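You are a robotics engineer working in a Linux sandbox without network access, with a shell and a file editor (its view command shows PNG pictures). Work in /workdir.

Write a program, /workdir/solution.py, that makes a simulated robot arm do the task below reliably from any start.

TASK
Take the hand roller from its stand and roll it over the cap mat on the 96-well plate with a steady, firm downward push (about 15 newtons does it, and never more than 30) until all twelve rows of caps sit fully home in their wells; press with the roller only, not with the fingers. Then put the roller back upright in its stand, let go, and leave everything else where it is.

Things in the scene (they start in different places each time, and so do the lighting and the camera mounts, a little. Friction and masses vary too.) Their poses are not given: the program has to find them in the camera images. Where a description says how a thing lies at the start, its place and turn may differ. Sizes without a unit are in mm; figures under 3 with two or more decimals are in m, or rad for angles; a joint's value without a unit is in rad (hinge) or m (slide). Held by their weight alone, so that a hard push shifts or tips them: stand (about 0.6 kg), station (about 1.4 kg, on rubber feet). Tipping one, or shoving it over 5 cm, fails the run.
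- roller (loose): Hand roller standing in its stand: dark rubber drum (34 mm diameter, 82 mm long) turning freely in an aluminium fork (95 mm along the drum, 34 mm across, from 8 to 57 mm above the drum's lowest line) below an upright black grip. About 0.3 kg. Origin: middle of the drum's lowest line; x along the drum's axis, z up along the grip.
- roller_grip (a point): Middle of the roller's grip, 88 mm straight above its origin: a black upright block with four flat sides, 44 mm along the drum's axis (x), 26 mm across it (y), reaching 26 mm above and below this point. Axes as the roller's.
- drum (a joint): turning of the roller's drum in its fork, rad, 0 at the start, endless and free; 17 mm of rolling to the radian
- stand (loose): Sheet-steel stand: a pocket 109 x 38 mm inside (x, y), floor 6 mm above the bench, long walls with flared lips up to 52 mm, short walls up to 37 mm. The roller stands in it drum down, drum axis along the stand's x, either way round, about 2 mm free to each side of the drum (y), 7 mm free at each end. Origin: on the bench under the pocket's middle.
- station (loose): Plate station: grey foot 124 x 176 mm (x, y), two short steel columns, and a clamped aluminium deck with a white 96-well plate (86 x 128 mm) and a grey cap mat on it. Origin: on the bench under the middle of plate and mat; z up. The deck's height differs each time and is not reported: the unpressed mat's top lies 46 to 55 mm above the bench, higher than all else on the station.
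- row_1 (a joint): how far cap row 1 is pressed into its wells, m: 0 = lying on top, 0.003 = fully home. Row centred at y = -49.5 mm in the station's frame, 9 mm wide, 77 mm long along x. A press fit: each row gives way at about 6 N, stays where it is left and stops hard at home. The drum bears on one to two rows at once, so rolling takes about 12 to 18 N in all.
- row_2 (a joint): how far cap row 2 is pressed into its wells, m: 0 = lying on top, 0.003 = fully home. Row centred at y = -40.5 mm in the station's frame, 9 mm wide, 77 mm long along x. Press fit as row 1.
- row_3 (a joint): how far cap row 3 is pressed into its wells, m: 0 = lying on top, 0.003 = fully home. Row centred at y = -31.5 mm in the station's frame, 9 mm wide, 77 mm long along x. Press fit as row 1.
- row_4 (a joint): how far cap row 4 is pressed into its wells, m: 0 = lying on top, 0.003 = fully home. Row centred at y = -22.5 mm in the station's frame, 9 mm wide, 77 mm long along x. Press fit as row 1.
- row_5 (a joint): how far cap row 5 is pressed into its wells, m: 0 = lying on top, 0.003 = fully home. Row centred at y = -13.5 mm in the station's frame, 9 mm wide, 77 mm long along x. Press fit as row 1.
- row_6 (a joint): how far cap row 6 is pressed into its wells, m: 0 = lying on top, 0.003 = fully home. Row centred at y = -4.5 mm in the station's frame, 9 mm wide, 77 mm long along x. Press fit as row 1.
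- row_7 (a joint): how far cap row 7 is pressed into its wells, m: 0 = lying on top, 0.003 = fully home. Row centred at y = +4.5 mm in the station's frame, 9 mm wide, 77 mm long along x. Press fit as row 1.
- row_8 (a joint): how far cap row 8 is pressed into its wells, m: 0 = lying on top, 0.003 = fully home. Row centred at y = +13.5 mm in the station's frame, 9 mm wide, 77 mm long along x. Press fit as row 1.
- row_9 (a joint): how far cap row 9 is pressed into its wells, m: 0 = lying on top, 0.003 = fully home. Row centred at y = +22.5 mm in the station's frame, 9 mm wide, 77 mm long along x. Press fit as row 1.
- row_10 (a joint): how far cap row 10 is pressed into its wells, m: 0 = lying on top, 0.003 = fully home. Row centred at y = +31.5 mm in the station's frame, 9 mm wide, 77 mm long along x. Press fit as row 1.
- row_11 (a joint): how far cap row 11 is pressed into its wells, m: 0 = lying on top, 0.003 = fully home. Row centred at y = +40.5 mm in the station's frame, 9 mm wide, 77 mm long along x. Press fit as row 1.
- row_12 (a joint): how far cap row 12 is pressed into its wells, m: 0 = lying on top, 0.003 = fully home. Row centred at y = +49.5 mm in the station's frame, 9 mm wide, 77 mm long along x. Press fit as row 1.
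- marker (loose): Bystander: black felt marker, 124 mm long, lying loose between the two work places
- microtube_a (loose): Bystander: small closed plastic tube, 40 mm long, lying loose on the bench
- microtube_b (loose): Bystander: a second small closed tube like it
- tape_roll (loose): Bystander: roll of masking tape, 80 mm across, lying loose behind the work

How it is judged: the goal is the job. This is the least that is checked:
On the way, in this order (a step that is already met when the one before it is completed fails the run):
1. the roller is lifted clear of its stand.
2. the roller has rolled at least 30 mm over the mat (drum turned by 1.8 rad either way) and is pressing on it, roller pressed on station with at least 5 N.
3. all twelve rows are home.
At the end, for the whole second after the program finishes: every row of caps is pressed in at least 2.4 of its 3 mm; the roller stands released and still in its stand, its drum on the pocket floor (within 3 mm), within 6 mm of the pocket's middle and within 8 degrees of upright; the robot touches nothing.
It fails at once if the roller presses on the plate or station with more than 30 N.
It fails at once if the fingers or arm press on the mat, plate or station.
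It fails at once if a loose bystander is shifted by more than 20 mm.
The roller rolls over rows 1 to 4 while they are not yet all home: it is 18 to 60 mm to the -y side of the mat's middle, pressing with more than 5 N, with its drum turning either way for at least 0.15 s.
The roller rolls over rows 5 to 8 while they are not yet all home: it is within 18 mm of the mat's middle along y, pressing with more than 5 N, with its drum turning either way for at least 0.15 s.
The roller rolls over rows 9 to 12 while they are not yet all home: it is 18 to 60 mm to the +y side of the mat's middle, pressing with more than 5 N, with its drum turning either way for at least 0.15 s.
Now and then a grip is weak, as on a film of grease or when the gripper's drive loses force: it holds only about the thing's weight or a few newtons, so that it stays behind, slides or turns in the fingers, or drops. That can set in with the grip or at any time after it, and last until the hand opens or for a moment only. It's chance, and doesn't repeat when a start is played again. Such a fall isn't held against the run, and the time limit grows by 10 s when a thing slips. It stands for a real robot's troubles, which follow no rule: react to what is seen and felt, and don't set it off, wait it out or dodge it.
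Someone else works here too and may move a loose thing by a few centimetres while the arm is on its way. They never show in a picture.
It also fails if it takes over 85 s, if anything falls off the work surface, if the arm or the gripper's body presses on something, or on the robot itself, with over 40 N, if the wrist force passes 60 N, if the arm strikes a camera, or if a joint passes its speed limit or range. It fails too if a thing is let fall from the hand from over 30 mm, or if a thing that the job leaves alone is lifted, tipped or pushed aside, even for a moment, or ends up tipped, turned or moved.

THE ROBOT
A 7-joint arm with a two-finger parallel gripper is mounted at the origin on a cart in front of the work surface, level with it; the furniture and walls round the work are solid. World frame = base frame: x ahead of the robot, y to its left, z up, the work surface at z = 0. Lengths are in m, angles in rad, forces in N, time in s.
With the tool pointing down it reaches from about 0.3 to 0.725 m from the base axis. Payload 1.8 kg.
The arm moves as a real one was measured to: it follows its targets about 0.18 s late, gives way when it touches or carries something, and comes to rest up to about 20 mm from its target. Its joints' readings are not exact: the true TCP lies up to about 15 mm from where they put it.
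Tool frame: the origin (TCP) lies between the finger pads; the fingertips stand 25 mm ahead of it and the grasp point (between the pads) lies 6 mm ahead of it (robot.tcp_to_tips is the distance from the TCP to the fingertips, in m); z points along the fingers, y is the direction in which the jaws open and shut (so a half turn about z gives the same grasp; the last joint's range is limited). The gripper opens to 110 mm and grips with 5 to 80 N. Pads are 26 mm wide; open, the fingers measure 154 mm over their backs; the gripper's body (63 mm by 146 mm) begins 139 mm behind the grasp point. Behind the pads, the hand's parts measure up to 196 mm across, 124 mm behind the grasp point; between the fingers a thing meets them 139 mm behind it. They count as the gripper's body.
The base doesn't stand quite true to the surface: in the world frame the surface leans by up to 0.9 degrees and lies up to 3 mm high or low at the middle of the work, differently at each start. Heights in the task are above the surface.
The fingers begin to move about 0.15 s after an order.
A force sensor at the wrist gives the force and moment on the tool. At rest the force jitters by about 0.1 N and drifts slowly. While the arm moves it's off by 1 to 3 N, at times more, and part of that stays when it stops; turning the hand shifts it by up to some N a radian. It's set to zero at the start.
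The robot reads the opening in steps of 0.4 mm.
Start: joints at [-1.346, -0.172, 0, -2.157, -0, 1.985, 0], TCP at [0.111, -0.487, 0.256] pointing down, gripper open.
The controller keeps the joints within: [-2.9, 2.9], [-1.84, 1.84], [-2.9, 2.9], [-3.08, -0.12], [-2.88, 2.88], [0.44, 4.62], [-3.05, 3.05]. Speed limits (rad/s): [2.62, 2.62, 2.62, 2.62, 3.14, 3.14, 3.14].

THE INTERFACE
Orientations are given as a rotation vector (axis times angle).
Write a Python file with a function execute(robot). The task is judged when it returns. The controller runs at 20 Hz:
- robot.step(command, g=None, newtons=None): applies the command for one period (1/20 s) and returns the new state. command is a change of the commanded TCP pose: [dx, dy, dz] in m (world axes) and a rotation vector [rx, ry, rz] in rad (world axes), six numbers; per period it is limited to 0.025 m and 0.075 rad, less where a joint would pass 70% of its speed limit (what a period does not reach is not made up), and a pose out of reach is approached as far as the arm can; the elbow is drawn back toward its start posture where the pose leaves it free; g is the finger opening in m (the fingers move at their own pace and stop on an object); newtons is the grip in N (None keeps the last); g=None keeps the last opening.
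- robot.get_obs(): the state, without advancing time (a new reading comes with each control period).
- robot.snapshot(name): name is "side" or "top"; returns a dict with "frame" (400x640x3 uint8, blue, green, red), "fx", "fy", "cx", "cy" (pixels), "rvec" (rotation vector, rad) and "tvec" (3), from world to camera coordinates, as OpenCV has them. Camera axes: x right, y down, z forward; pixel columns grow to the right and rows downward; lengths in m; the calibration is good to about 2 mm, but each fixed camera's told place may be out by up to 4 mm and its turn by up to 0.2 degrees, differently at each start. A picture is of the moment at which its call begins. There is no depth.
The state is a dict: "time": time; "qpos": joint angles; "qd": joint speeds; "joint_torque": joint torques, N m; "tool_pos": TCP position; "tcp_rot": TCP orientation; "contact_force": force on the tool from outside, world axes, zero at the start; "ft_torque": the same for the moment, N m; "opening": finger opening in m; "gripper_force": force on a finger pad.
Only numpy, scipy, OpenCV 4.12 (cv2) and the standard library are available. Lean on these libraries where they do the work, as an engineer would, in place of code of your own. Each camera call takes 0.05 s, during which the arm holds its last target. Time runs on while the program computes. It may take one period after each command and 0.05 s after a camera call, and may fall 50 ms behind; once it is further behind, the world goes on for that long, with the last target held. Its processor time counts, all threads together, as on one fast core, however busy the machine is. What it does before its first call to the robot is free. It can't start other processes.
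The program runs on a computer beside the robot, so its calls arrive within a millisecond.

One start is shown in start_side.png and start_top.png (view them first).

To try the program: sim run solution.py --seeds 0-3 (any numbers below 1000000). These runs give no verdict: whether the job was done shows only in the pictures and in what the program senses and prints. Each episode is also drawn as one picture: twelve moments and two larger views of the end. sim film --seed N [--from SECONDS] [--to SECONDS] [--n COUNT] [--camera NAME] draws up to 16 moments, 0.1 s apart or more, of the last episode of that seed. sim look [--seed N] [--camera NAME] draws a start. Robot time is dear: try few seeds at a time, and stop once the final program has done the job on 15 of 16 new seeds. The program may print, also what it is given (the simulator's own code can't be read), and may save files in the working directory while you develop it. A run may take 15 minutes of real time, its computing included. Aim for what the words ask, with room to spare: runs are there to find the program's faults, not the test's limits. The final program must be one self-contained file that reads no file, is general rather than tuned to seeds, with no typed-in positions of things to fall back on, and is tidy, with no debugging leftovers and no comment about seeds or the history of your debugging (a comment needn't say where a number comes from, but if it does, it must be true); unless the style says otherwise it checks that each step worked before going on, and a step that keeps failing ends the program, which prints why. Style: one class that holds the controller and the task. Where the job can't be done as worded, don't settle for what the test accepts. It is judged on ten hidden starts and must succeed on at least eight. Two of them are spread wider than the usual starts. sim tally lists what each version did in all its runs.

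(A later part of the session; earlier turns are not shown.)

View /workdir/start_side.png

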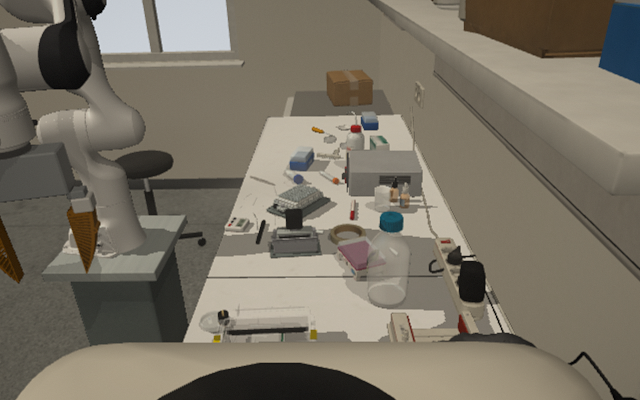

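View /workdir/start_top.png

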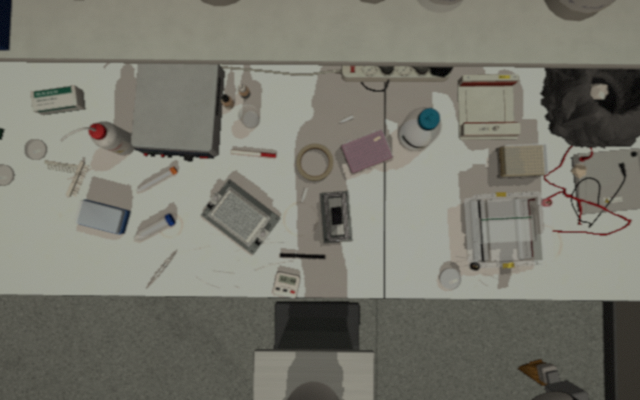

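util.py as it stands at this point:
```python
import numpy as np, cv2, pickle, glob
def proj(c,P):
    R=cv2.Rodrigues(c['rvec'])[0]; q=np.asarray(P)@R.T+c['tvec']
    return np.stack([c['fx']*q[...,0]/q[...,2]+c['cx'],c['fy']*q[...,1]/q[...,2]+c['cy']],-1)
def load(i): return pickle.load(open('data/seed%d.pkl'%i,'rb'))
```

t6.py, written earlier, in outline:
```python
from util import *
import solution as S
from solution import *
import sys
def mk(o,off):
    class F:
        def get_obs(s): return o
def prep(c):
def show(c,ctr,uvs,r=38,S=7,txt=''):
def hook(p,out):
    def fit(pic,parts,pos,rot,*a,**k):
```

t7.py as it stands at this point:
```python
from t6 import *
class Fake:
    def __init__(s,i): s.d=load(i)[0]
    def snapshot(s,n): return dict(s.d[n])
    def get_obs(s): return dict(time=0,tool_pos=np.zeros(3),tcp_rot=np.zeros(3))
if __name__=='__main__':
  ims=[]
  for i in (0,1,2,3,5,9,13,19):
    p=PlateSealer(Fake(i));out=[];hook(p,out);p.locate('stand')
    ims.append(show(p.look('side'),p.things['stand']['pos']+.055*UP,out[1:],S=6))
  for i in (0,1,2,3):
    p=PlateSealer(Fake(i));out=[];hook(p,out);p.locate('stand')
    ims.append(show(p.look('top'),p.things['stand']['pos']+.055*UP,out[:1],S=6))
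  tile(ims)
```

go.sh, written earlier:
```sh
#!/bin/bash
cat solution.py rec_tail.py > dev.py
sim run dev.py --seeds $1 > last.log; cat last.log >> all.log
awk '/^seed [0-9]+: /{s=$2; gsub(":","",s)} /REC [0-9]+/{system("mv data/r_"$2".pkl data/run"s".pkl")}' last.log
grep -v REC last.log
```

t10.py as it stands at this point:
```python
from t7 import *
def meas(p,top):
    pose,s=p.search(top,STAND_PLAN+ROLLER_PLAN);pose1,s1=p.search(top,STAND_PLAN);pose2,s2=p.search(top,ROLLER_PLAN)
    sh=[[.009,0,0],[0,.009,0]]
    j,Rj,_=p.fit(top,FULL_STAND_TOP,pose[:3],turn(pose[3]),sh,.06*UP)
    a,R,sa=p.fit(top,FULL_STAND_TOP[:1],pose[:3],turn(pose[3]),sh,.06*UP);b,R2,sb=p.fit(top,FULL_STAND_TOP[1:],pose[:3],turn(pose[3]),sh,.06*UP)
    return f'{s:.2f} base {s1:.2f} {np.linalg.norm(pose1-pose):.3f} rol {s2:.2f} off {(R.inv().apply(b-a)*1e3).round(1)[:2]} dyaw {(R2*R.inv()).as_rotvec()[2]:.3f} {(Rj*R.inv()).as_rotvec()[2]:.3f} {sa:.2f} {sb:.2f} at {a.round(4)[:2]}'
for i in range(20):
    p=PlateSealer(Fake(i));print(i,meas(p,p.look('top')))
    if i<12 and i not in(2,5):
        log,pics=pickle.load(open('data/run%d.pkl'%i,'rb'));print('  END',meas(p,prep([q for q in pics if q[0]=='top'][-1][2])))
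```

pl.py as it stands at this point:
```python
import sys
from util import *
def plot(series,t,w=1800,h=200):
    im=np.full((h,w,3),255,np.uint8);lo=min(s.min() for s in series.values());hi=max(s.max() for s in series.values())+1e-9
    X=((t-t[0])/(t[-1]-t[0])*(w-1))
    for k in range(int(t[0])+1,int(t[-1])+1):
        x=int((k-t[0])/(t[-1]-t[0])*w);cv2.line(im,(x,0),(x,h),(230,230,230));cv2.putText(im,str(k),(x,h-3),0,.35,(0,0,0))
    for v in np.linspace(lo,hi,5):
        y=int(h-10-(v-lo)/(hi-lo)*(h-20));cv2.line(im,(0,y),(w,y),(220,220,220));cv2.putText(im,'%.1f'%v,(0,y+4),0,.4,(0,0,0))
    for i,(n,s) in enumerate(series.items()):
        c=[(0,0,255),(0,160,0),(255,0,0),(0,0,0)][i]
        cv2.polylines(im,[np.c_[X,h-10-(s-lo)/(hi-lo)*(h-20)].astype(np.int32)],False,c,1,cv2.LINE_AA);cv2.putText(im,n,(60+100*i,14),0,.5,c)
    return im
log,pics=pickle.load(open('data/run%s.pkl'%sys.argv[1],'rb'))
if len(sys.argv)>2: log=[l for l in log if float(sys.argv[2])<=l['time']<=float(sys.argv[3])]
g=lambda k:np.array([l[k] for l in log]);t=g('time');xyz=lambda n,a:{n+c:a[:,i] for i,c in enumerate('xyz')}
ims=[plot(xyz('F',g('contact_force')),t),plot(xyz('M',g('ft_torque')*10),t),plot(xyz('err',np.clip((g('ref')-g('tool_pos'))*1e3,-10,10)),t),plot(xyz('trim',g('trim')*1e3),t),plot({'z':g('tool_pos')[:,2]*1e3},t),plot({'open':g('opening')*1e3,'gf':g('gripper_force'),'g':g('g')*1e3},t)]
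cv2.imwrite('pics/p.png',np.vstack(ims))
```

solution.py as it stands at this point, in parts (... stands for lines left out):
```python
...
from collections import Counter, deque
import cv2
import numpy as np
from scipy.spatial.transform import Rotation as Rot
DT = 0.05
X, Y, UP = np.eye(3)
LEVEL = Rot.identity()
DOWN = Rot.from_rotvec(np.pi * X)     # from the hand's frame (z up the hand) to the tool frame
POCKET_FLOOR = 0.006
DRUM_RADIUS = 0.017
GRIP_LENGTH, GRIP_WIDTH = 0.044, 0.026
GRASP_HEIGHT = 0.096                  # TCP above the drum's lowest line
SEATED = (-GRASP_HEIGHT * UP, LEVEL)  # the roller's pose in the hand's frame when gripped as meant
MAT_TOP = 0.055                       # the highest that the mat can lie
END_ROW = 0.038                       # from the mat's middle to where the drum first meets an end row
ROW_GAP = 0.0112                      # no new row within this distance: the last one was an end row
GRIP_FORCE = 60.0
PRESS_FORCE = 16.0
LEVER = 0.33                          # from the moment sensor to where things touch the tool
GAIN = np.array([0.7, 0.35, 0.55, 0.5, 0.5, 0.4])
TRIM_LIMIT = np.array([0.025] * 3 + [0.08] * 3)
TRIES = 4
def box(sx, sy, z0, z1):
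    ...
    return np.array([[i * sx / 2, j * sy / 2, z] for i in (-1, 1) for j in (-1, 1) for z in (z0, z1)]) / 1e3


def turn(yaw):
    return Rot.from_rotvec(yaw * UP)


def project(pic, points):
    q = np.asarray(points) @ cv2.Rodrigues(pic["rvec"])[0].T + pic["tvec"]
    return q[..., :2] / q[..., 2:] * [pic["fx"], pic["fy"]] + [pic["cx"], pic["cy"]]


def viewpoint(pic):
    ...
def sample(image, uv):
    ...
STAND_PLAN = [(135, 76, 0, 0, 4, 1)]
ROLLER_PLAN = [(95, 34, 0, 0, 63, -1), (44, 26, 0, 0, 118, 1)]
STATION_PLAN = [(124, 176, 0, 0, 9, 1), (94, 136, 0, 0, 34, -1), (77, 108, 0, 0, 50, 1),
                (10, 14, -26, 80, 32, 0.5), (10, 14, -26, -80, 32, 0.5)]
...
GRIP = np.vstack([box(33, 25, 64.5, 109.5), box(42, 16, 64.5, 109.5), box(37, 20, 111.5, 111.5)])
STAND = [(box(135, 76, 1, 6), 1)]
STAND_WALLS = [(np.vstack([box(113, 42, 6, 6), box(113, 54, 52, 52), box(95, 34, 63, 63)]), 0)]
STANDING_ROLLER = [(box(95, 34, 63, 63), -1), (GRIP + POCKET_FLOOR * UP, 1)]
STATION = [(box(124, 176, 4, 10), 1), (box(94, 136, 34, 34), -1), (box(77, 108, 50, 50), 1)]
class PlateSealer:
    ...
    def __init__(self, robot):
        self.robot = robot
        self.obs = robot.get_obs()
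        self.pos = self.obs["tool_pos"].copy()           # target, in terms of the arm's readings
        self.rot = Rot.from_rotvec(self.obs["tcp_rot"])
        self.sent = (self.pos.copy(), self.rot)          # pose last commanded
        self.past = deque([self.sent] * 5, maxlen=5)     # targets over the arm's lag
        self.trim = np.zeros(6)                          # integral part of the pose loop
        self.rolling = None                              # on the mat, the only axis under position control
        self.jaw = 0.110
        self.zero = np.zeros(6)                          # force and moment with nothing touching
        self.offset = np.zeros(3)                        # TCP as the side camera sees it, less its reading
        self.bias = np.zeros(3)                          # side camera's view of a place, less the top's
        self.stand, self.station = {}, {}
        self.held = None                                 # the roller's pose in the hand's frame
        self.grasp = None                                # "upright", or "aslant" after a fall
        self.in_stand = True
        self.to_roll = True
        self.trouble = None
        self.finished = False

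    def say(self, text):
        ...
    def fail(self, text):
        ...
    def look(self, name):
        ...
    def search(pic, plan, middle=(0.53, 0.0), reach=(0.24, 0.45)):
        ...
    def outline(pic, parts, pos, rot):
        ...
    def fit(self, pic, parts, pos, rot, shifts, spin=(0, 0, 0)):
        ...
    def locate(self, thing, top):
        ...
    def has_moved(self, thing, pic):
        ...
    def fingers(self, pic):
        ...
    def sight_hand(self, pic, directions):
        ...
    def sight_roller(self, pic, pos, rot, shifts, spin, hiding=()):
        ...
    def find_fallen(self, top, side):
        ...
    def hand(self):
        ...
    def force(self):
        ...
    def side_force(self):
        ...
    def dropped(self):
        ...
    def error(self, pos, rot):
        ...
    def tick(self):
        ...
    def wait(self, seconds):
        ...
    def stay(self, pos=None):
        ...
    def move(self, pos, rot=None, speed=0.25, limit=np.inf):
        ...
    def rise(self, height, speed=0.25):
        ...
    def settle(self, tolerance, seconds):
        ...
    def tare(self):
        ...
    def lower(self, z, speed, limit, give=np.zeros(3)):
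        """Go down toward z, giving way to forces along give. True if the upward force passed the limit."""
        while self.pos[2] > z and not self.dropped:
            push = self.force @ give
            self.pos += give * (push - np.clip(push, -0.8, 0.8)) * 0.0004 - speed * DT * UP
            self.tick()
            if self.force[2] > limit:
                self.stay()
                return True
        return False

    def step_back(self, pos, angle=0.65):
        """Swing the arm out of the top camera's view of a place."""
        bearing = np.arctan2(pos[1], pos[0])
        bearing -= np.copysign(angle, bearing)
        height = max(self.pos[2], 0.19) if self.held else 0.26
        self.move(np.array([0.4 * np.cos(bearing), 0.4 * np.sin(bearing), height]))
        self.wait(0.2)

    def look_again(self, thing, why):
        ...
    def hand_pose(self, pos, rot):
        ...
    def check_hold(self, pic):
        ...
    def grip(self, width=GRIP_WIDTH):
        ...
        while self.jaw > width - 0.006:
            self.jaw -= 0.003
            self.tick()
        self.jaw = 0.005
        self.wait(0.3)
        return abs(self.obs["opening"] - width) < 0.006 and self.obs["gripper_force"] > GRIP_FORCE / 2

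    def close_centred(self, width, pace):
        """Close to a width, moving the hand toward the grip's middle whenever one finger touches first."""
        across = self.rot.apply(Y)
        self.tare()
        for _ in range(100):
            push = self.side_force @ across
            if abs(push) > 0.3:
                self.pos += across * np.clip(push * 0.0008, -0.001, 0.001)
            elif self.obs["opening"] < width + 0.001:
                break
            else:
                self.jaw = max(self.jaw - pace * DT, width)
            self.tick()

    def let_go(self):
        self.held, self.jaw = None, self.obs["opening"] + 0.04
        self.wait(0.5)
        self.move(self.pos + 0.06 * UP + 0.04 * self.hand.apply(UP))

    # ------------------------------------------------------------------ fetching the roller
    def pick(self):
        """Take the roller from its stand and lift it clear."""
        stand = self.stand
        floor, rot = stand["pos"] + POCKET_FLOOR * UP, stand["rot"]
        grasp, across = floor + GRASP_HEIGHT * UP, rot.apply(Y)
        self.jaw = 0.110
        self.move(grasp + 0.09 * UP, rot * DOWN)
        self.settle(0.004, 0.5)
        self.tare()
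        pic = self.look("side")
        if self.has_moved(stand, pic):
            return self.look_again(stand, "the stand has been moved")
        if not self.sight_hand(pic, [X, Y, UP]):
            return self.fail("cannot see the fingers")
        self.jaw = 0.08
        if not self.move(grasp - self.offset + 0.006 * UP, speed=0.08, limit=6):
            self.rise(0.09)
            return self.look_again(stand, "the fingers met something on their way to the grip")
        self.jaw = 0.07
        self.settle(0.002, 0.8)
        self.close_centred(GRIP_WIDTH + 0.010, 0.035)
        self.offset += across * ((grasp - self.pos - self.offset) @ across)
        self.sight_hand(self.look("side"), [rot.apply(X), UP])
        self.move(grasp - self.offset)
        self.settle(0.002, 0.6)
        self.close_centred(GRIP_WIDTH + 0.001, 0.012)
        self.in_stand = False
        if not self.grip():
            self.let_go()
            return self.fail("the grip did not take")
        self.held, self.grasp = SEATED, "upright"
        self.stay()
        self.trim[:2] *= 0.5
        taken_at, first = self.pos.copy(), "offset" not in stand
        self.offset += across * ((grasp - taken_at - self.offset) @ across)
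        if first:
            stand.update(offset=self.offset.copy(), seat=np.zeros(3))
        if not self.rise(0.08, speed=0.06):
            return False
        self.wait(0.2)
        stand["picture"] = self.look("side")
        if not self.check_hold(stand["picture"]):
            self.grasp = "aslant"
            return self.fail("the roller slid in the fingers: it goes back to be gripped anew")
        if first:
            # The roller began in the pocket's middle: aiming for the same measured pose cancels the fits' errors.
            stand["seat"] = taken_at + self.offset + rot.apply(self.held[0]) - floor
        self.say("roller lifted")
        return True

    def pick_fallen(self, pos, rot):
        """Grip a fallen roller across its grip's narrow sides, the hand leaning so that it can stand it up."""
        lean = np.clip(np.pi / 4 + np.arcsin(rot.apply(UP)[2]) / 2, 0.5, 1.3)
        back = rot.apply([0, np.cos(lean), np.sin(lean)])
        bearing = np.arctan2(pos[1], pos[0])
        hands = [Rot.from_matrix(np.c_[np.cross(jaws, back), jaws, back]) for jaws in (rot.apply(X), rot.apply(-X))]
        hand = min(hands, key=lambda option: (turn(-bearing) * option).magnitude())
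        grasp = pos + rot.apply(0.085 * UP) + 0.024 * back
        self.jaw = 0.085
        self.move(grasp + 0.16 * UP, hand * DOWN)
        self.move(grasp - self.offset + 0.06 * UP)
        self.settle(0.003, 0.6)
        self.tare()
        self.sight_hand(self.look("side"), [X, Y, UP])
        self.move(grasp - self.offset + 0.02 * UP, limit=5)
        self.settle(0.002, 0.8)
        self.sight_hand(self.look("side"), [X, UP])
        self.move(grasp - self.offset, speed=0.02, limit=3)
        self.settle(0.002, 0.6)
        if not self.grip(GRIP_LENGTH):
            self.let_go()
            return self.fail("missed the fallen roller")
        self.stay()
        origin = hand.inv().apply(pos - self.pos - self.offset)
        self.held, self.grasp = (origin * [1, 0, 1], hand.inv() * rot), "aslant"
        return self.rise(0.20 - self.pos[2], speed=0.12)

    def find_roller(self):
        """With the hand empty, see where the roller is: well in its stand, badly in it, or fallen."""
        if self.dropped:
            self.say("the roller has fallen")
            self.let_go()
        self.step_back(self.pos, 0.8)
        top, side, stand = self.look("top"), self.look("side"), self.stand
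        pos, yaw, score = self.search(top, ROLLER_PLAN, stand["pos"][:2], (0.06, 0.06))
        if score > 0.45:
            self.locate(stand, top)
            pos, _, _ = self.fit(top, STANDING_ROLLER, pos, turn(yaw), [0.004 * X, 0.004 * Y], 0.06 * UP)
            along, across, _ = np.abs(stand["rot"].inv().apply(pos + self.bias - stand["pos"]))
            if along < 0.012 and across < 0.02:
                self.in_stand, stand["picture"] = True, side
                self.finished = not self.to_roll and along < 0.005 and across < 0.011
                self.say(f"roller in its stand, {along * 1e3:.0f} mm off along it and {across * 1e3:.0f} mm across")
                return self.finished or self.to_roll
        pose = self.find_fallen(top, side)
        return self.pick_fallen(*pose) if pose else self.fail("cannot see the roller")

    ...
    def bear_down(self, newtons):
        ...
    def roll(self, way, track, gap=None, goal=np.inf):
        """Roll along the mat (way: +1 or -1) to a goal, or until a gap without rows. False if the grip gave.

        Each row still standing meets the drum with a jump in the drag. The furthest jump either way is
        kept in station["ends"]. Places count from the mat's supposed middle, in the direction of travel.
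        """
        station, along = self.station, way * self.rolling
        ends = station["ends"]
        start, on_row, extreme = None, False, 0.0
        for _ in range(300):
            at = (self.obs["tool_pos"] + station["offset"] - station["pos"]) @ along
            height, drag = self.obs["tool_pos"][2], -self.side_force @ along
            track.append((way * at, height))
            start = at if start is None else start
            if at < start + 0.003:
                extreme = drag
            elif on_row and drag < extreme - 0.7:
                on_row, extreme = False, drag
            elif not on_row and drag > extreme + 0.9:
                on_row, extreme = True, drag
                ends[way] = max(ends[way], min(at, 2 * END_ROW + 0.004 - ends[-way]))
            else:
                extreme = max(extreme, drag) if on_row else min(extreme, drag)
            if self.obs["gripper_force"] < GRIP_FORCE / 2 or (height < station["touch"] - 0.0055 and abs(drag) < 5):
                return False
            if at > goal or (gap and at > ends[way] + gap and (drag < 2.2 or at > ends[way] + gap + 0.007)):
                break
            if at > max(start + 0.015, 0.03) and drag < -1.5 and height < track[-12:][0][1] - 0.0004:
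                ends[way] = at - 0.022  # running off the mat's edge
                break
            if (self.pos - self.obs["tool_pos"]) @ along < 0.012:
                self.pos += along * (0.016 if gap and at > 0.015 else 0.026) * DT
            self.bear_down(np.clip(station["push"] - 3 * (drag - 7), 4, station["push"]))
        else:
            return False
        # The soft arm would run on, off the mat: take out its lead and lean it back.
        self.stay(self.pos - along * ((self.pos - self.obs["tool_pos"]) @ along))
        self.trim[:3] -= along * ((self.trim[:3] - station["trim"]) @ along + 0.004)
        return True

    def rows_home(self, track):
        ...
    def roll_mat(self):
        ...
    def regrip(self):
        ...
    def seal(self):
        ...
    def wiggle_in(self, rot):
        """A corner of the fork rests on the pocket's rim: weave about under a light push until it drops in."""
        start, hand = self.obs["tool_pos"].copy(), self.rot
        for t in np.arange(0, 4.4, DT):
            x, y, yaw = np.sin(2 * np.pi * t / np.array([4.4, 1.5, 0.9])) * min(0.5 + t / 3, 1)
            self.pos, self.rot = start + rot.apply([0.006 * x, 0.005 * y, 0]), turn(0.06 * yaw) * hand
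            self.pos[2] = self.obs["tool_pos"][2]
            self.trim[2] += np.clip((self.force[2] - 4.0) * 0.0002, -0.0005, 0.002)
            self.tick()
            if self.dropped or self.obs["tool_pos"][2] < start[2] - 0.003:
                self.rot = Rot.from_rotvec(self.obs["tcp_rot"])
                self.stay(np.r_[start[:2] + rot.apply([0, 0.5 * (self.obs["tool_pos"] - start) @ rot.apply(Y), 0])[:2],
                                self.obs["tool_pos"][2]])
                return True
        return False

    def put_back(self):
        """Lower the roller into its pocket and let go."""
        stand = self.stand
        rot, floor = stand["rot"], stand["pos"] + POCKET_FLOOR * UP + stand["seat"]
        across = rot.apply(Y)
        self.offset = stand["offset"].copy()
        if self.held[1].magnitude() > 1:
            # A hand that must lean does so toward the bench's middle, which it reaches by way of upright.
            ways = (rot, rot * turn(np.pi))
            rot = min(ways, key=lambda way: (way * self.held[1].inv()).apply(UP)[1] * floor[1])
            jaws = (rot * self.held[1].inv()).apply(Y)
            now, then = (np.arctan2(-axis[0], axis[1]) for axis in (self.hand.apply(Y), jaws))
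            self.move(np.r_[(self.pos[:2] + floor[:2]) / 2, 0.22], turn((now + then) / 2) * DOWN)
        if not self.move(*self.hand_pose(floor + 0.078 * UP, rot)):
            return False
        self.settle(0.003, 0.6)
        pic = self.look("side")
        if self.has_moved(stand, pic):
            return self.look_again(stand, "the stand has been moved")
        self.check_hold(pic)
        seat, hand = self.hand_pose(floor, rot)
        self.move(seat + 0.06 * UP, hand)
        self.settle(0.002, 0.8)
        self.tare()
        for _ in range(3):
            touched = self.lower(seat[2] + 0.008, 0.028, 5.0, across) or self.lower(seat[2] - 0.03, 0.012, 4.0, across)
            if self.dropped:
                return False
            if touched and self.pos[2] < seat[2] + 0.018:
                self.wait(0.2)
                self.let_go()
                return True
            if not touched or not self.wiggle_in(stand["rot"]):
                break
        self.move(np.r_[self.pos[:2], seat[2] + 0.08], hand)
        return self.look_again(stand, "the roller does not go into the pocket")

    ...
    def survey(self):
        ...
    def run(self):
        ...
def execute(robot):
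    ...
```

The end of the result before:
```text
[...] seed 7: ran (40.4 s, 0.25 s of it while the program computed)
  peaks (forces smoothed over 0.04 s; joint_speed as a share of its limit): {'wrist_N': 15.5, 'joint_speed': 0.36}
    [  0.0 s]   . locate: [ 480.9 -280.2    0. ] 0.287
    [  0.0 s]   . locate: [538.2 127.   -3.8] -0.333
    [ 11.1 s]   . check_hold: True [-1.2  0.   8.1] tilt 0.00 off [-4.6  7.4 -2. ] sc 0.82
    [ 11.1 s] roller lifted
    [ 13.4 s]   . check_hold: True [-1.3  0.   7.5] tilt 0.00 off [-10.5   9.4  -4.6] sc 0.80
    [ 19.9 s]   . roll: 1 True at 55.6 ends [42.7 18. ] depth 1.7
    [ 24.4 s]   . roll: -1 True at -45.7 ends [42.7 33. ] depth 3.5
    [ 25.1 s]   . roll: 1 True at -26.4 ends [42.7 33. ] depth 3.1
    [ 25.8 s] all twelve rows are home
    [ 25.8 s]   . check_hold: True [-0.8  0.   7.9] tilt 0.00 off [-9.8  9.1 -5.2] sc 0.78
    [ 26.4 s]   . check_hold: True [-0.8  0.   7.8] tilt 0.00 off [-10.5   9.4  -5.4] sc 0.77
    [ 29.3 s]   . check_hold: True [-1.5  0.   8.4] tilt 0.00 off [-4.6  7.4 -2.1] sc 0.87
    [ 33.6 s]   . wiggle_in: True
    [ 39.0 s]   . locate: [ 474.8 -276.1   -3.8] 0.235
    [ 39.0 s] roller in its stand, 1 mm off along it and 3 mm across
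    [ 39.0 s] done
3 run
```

```bash
cd /workdir; python3 - <<'E'
from util import *
from scipy.spatial.transform import Rotation as Rot
exec(open('pl.py').read().split('log,pics=')[0])
rows=[]
for s,(a,b),(c,d) in((7,(5,11),(30,36)),(6,(5,11),(29,35))):
  log,pics=pickle.load(open('data/run%d.pkl'%s,'rb'));p,R=pics[2][4]['stand'];col=[]
  for t0,t1 in((a,b),(c,d)):
    L=[l for l in log if t0<l['time']<t1];g=lambda k:np.array([l[k] for l in L]);t=g('time')
    q=R.inv().apply(g('tool_pos')-p)*1e3;r=R.inv().apply(g('ref')-p)*1e3;F=R.inv().apply(g('contact_force'));M=R.inv().apply(g('ft_torque'))
    col.append(np.vstack([plot(dict(x=q[:,0],y=q[:,1],rx=r[:,0],ry=r[:,1]),t,900),plot(dict(Fz=F[:,2],Fy=M[:,0]/.33,Fx=-M[:,1]/.33,Mz=M[:,2]*10),t,900),plot(dict(z=q[:,2]-100,op=g('opening')*1e3),t,900)]))
  rows.append(np.hstack(col))
cv2.imwrite('pics/p.png',np.vstack(rows))
E
```

View /workdir/pics/p.png

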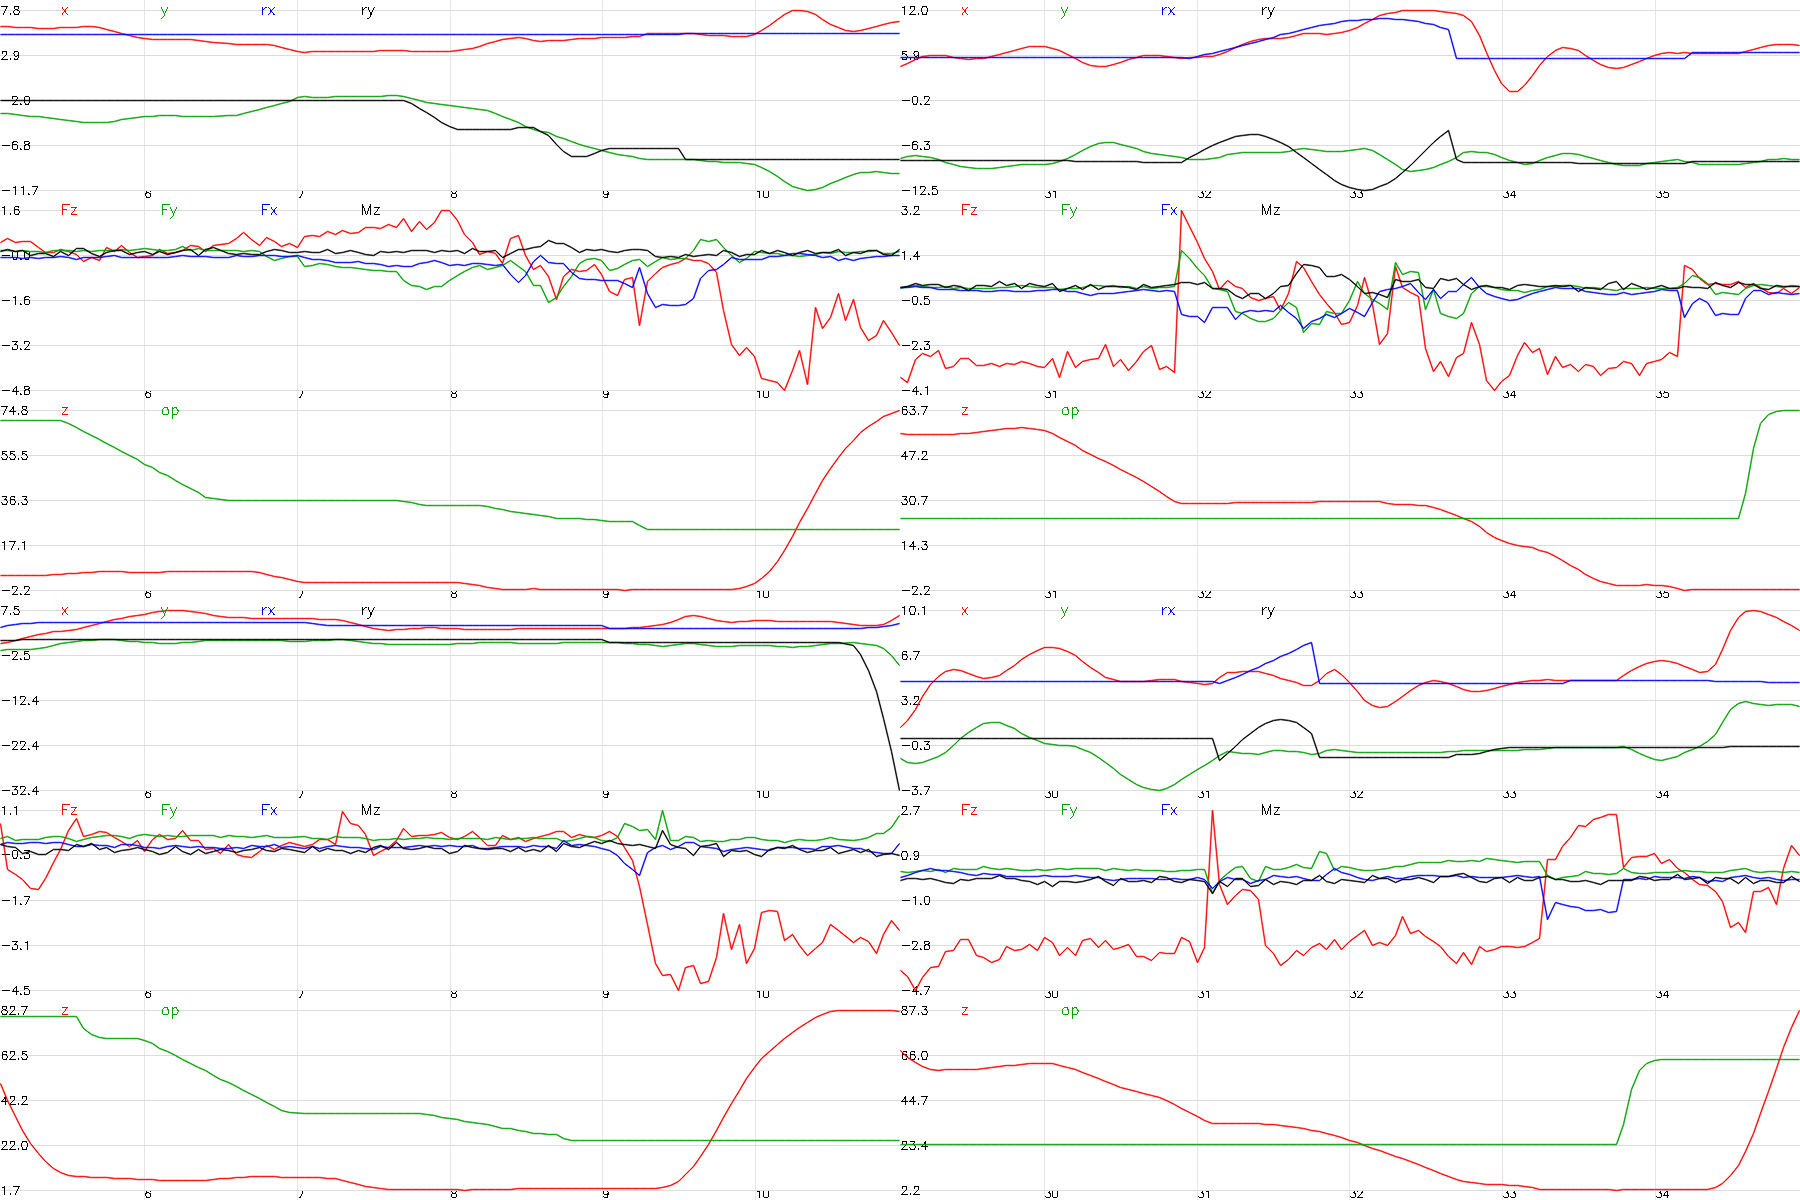

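```bash
cd /workdir; python3 - <<'E'
s=open('solution.py').read()
a=s.index("    def close_centred");b=s.index("    def let_go")
s=s[:a]+'''    def centre_on_grip(self):
        """Close until both fingers touch, moving the hand toward the grip's middle when one touches first."""
        across, start = self.rot.apply(Y), self.pos.copy()
        self.tare()
        for _ in range(140):
            push = self.side_force @ across
            if abs(push) > 0.25:
                self.pos += across * np.clip(push * 0.001, -0.001, 0.001)
            elif self.obs["opening"] < GRIP_WIDTH + 0.002:
                break
            else:
                self.jaw = max(self.jaw - (0.0018 if self.jaw > 0.04 else 0.0008), GRIP_WIDTH + 0.001)
            self.tick()
        # The push ends as soon as the roller is off the pocket's wall; the middle is its free play further.
        self.pos += across * np.clip((self.pos - start) @ across, -0.002, 0.002)
        self.jaw = GRIP_WIDTH + 0.009
        self.wait(0.3)

'''+s[b:]
s=s.replace("        self.close_centred(GRIP_WIDTH + 0.010, 0.035)\n","        self.centre_on_grip()\n").replace("        self.close_centred(GRIP_WIDTH + 0.001, 0.012)\n","")
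s=s.replace('''            push = self.force @ give
            self.pos += give * (push - np.clip(push, -0.8, 0.8)) * 0.0004 - speed * DT * UP
''','''            push = (self.side_force if self.hand.apply(UP)[2] > 0.99 else self.force) @ give
            self.pos += give * (push - np.clip(push, -0.4, 0.4)) * 0.0005 - speed * DT * UP
''')
s=s.replace('''        self.move(seat + 0.06 * UP, hand)
        self.settle(0.002, 0.8)
''','''        self.move(seat + 0.075 * UP, hand)
        self.settle(0.002, 0.5)
''')
s=s.replace('station["touch"] - 0.0055','station["touch"] - 0.006')
s=s.replace('''                self.rot = Rot.from_rotvec(self.obs["tcp_rot"])
                self.stay(np.r_[start[:2] + rot.apply([0, 0.5 * (self.obs["tool_pos"] - start) @ rot.apply(Y), 0])[:2],
                                self.obs["tool_pos"][2]])
''','''                self.rot, axis = Rot.from_rotvec(self.obs["tcp_rot"]), rot.apply(X)
                self.stay(self.obs["tool_pos"] - 0.6 * axis * ((self.obs["tool_pos"] - start) @ axis))
''')
open('solution.py','w').write(s)
E
cat > inj.py <<'E'

_seal = PlateSealer.seal
def seal(self):
    if getattr(self, '_did', 0): return _seal(self)
    self._did = 1
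    rng = np.random.default_rng(int(abs(self.stand['pos'][0]) * 1e3) + SALT)
    a, b = self.stand['pos'], self.station['pos']
    if MODE == 'bench':
        p = a + [0, -np.sign(a[1]) * 0.135, 0]; p[0] = max(p[0], 0.5)
        rot = turn(rng.uniform(-.5, .5))
    else:
        p = b + [0, 0, 0.05]; rot = self.station['rot']
    self.move(*self.hand_pose(p + (0.085 if MODE == 'bench' else .035) * UP, rot))
    self.move(*self.hand_pose(p + 0.018 * UP, rot * Rot.from_rotvec([rng.choice([-.12, .12]), 0, 0]))); self.wait(.5)
    self.jaw = .11; self.held = None; self.wait(.3); self.rise(.1); self.held = SEATED; self.jaw = .005; self.wait(.6)
    return False
PlateSealer.seal = seal
E
(echo "MODE='bench';SALT=0"; cat inj.py) > inj_b.py; (echo "MODE='mat';SALT=0"; cat inj.py) > inj_m.py; ./go.sh 0-1 inj_b.py
```

```text
seed 0: ran (77.18 s, 0.57 s of it while the program computed)
  peaks (forces smoothed over 0.04 s; joint_speed as a share of its limit): {'wrist_N': 16.01, 'joint_speed': 0.59}
    [  0.0 s]   . locate: [494.6 246.4   0. ] 0.204
    [  0.0 s]   . locate: [ 531.6 -251.5    4.7] -0.424
    [ 10.4 s]   . check_hold: True [-0.1 -0.   2.8] tilt 0.00 off [-7.4  0.3 -3.8] sc 0.84
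    [ 10.4 s] roller lifted
    [ 14.7 s] the roller has fallen
    [ 18.3 s]   . find_fallen: [476.2 114.1  14. ] x [-0.98 -0.19  0.  ] z [-0.16  0.84  0.52]
    [ 29.9 s]   . check_hold: False [-39.7   3.1   0.9] tilt 1.63 off [-2.7  1.3 -2.6] sc 0.83
    [ 38.0 s]   . locate: [490.  248.1   4.7] 0.173
    [ 38.0 s] roller in its stand, 0 mm off along it and 2 mm across
    [ 47.1 s]   . check_hold: True [ 0.8 -0.   2.1] tilt 0.00 off [-7.5  2.2 -4.2] sc 0.84
    [ 47.1 s] roller lifted
    [ 49.7 s]   . check_hold: True [3.  0.  0.5] tilt 0.00 off [-2.9  0.2  1.2] sc 0.84
    [ 56.0 s]   . roll: 1 True at 42.1 ends [30.7 18. ] depth 2.9
    [ 60.6 s]   . roll: -1 True at -58.8 ends [30.7 46.4] depth 3.7
    [ 61.5 s]   . roll: 1 True at -40.2 ends [30.7 46.4] depth 3.6
    [ 62.2 s] all twelve rows are home
    [ 62.2 s]   . check_hold: True [ 2.8  0.  -0.1] tilt 0.00 off [-2.9  0.1  2.5] sc 0.84
    [ 63.0 s]   . check_hold: True [2.8 0.  0.4] tilt 0.00 off [-2.9  0.1  1.8] sc 0.83
    [ 66.1 s]   . check_hold: True [0.6 0.  1.6] tilt 0.00 off [-8.1  0.1 -2.9] sc 0.84
    [ 70.2 s]   . wiggle_in: True
    [ 75.7 s]   . locate: [489.8 247.8   4.7] 0.200
    [ 75.7 s] roller in its stand, 4 mm off along it and 2 mm across
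    [ 75.7 s] done
seed 1: stopped at 85.00 s: out of time (85.0 s, 1.11 s of it while the program computed)
  peaks (forces smoothed over 0.04 s; joint_speed as a share of its limit): {'wrist_N': 6.3, 'joint_speed': 0.59}
    [  0.0 s]   . locate: [ 488.5 -258.4    0. ] -0.080
    [  0.0 s]   . locate: [572.2 215.8  -5.5] 0.061
    [ 10.1 s]   . check_hold: True [-2.  -0.   1.4] tilt 0.00 off [ -1.6  14.9 -10.2] sc 0.85
    [ 10.1 s] roller lifted
    [ 14.5 s] the roller has fallen
    [ 18.0 s]   . find_fallen: [ 498.3 -104.    14.4] x [ 0.94  0.33 -0.  ] z [ 0.33 -0.94 -0.06]
    [ 26.7 s] missed the fallen roller
    [ 28.9 s]   . locate: [ 494.4 -264.8   -5.5] -0.081
    [ 28.9 s] roller in its stand, 12 mm off along it and 13 mm across
    [ 38.3 s] the grip did not take
    [ 40.5 s]   . locate: [ 494.3 -264.5   -5.5] -0.089
    [ 40.5 s] roller in its stand, 12 mm off along it and 12 mm across
    [ 49.3 s] the grip did not take
    [ 51.4 s]   . locate: [ 494.3 -264.5   -5.5] -0.089
    [ 51.4 s] roller in its stand, 11 mm off along it and 12 mm across
    [ 60.3 s] the grip did not take
    [ 62.4 s]   . find_fallen: [ 498.  -104.2   14.1] x [ 0.94  0.33 -0.  ] z [ 0.33 -0.94 -0.06]
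    [ 71.1 s] missed the fallen roller
    [ 73.3 s]   . find_fallen: [ 498.  -100.1   12.5] x [0.86 0.5  0.  ] z [ 0.5  -0.86 -0.05]
    [ 82.1 s] missed the fallen roller
    [ 84.4 s]   . find_fallen: [497.9 -98.9  13.1] x [0.78 0.63 0.  ] z [ 0.62 -0.78 -0.05]
2 run
```

```bash
cd /workdir; python3 - <<'E'
from t6 import *
ims=[]
for s,T in((0,40),(1,30)):
  log,pics=pickle.load(open('data/run%d.pkl'%s,'rb'))
  for n,o,c,fn,st,off in pics:
    if 15<o['time']<T:
        ctr=np.array([.49,.15 if s==0 else -.15,.05]);ims.append(show(c,ctr,[],r=75,S=3,txt='%d %.1f %s'%(s,o['time'],fn)))
tile(ims)
E
sim film --seed 1 --from 22 --to 26 --n 8
```

View /workdir/pics/z.png

```text
picture: /workdir/pics/part_1_1.png
```

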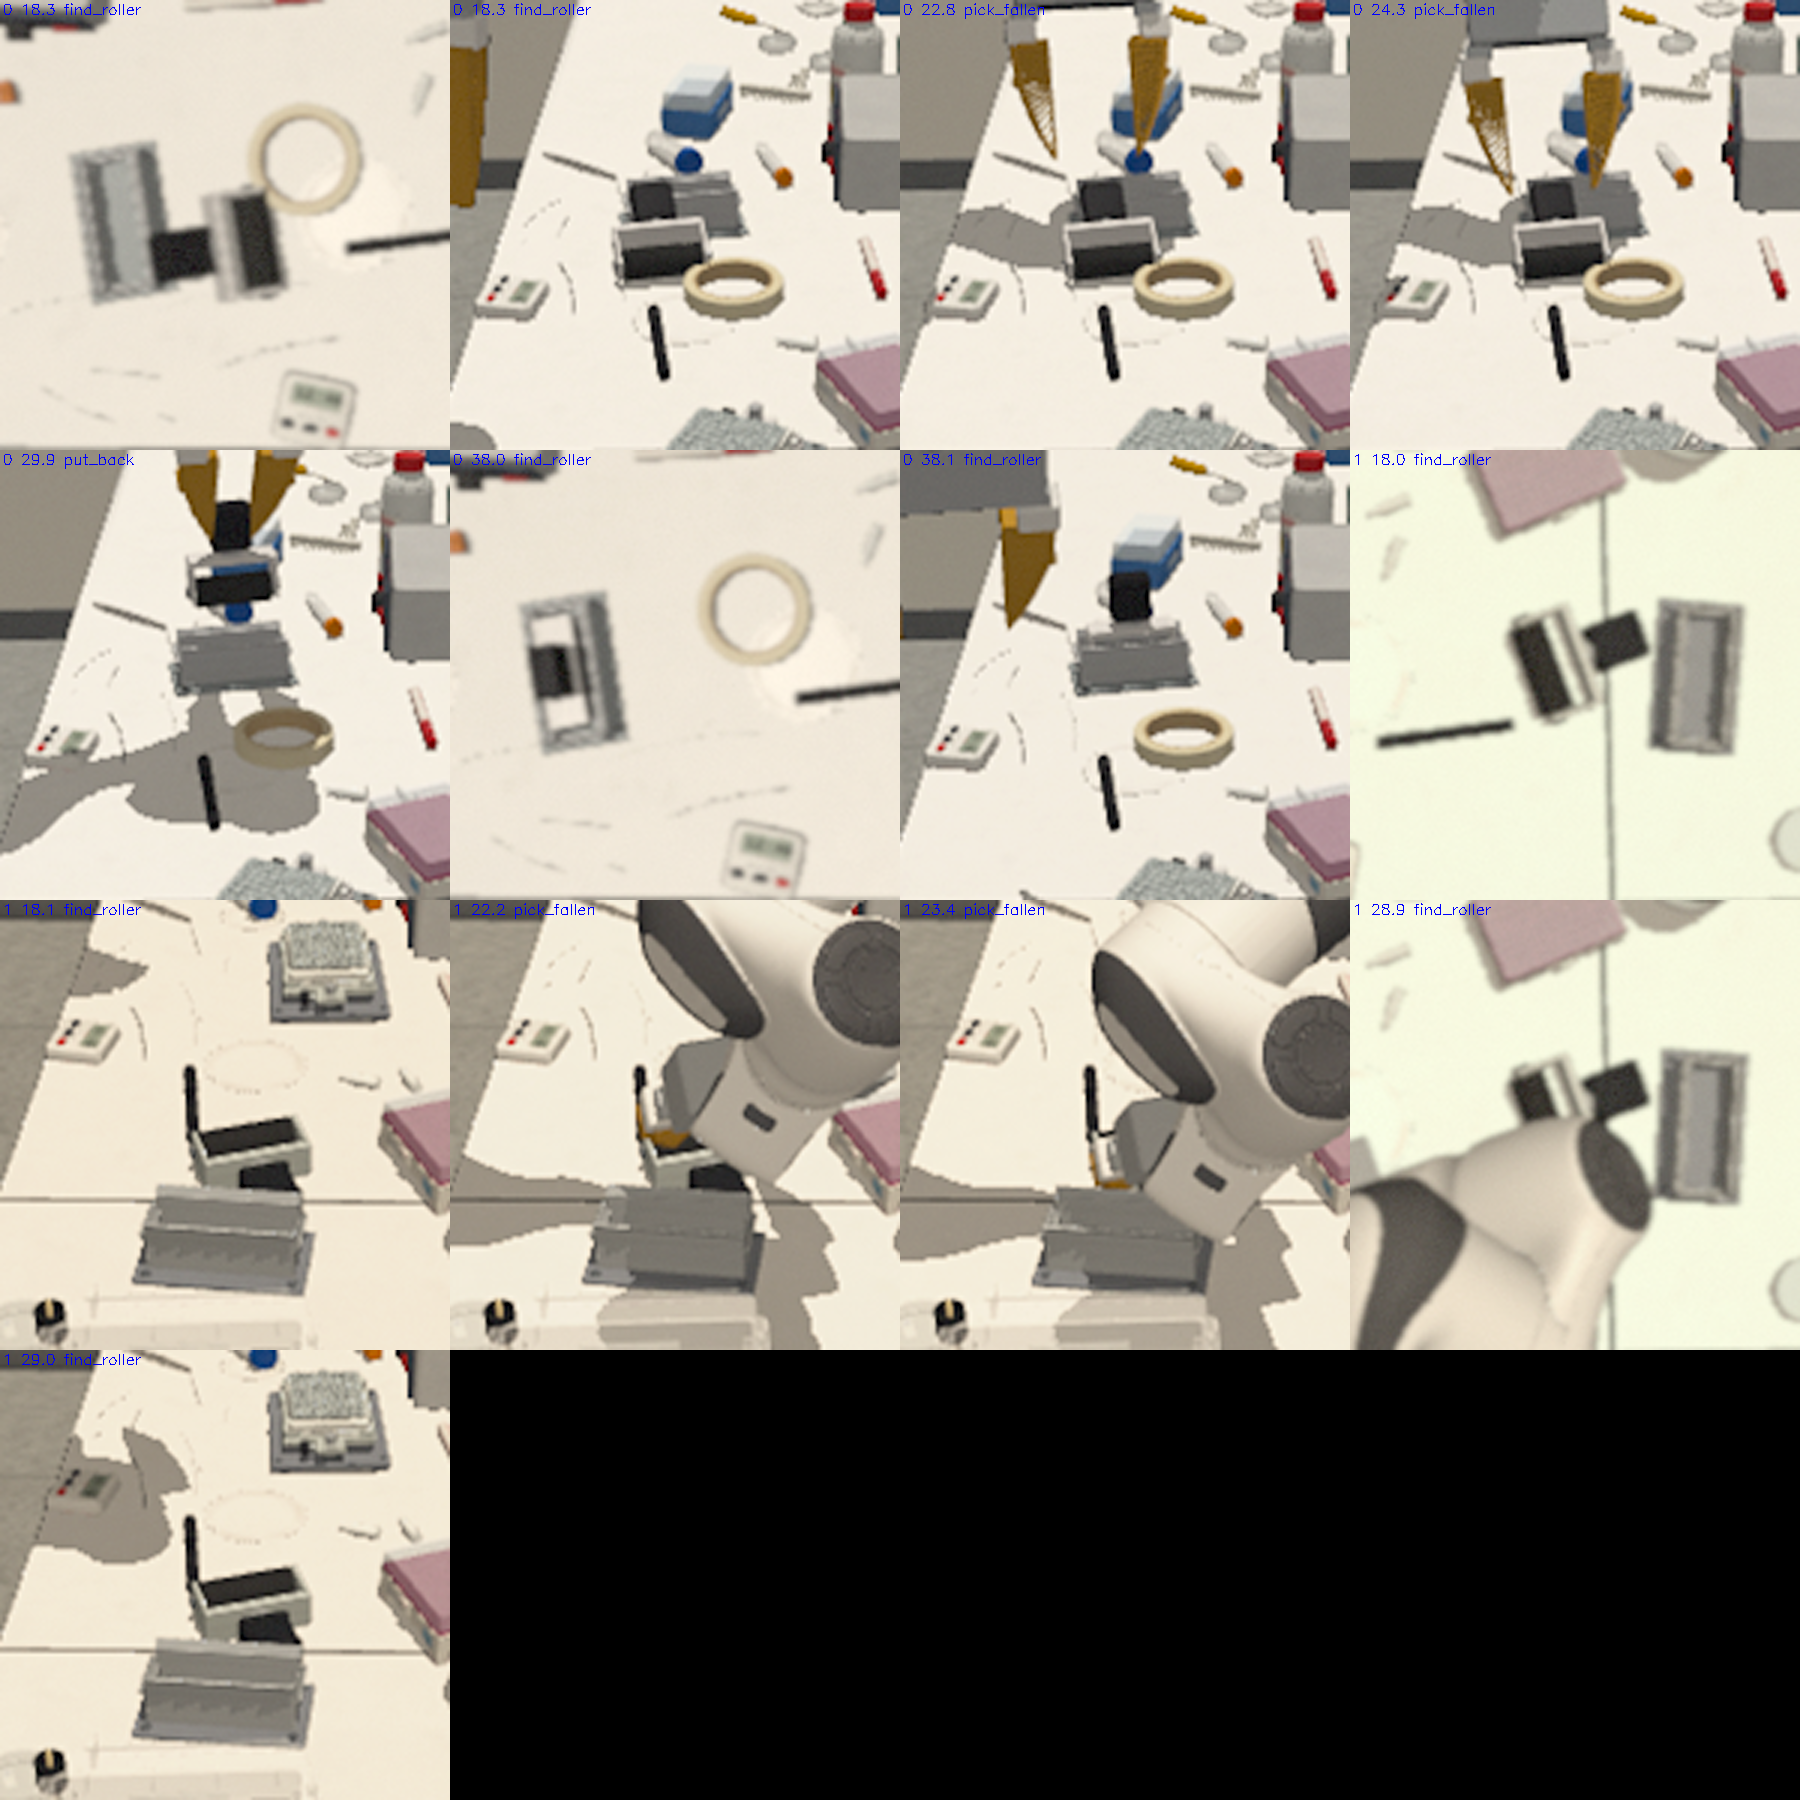

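```bash
cd /workdir; python3 - <<'E'
s=open('solution.py').read()
s=s.replace("lean = np.clip(np.pi / 4 + np.arcsin(rot.apply(UP)[2]) / 2, 0.5, 1.3)","lean = np.clip(0.56 + 0.8 * np.arcsin(rot.apply(UP)[2]), 0.45, 1.3)")
s=s.replace('''        height = max(self.pos[2], 0.19) if self.held else 0.26
        self.move(np.array([0.4 * np.cos(bearing), 0.4 * np.sin(bearing), height]))
''','''        height, rot = (max(self.pos[2], 0.19), None) if self.held else (0.26, turn(heading(self.hand)) * DOWN)
        self.move(np.array([0.4 * np.cos(bearing), 0.4 * np.sin(bearing), height]), rot)
''')
s=s.replace('''def project(''','''def heading(hand):
    """Yaw of a hand whose jaws move on a level line."""
    x, y, _ = hand.apply(Y)
    return np.arctan2(-x, y)


def project(''')
s=s.replace('''            jaws = (rot * self.held[1].inv()).apply(Y)
            now, then = (np.arctan2(-axis[0], axis[1]) for axis in (self.hand.apply(Y), jaws))
            self.move(np.r_[(self.pos[:2] + floor[:2]) / 2, 0.22], turn((now + then) / 2) * DOWN)
''','''            halfway = (heading(self.hand) + heading(rot * self.held[1].inv())) / 2
            self.move(np.r_[(self.pos[:2] + floor[:2]) / 2, 0.22], turn(halfway) * DOWN)
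''')
a=s.index("        pos, yaw, score = self.search(top, ROLLER_PLAN");b=s.index("            along, across, _ = np.abs")
s=s[:a]+'''        pos, yaw, _ = self.search(top, ROLLER_PLAN, stand["pos"][:2], (0.06, 0.06))
        pos, rot, _ = self.fit(top, STANDING_ROLLER, pos, turn(yaw), [0.004 * X, 0.004 * Y], 0.06 * UP)
        spots = rot.apply([[-0.012, 0, 0.115], [0.012, 0, 0.115], [-0.038, 0, 0.063], [0.038, 0, 0.063]]) + pos
        shades = sample(top["log"], project(top, spots)[None])[0]
        if shades[:2].max() < shades[2:].min() - 0.2:  # a black grip on a bright fork
            self.locate(stand, top)
'''+s[b:]
open('solution.py','w').write(s)
E
cat > t13.py <<'E'
from t7 import *
def m(p,top,pos0):
    pos, yaw, sc = p.search(top, ROLLER_PLAN, pos0[:2], (0.06, 0.06))
    pos, rot, _ = p.fit(top, STANDING_ROLLER, pos, turn(yaw), [0.004 * X, 0.004 * Y], 0.06 * UP)
    spots = rot.apply([[-0.012, 0, 0.115], [0.012, 0, 0.115], [-0.038, 0, 0.063], [0.038, 0, 0.063]]) + pos
    sh = sample(top["log"], project(top, spots)[None])[0];return round(float(sh[2:].min()-sh[:2].max()),2),round(float(sc),2)
r=[]
for i in range(20):
    p=PlateSealer(Fake(i));p.survey();r.append(m(p,p.look('top'),p.stand['pos']))
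print(r)
for s in(0,1,2,3,8,9):
    log,pics=pickle.load(open('data/run%d.pkl'%s,'rb'));print(s,[(round(q[1]['time']),m(p,prep(q[2]),q[4]['stand'][0])) for q in pics if q[0]=='top' and 'stand' in q[4] and q[1]['time']>1])
E
python3 t13.py
```

```text
[(1.11, 0.75), (1.01, 0.75), (0.95, 0.71), (0.84, 0.74), (1.05, 0.73), (0.89, 0.76), (0.75, 0.74), (0.95, 0.72), (0.92, 0.7), (0.96, 0.68), (0.74, 0.76), (1.07, 0.75), (0.99, 0.76), (0.76, 0.68), (0.76, 0.66), (0.69, 0.75), (1.02, 0.68), (0.74, 0.76), (1.05, 0.76), (1.0, 0.69)]
0 [(18, (0.03, 0.44)), (38, (1.11, 0.8)), (76, (1.09, 0.79))]
1 [(18, (0.01, 0.44)), (29, (0.0, 0.45)), (40, (0.03, 0.46)), (51, (-0.0, 0.45)), (62, (0.01, 0.45)), (73, (0.03, 0.43)), (84, (0.03, 0.42))]
2 [(24, (0.22, 0.47)), (28, (0.3, 0.5)), (59, (0.27, 0.48)), (73, (0.3, 0.47)), (86, (0.27, 0.47))]
3 [(14, (-0.05, 0.44)), (39, (0.82, 0.61))]
8 [(16, (-0.0, 0.42)), (40, (0.91, 0.76))]
9 [(15, (0.28, 0.42)), (42, (0.98, 0.73))]
```

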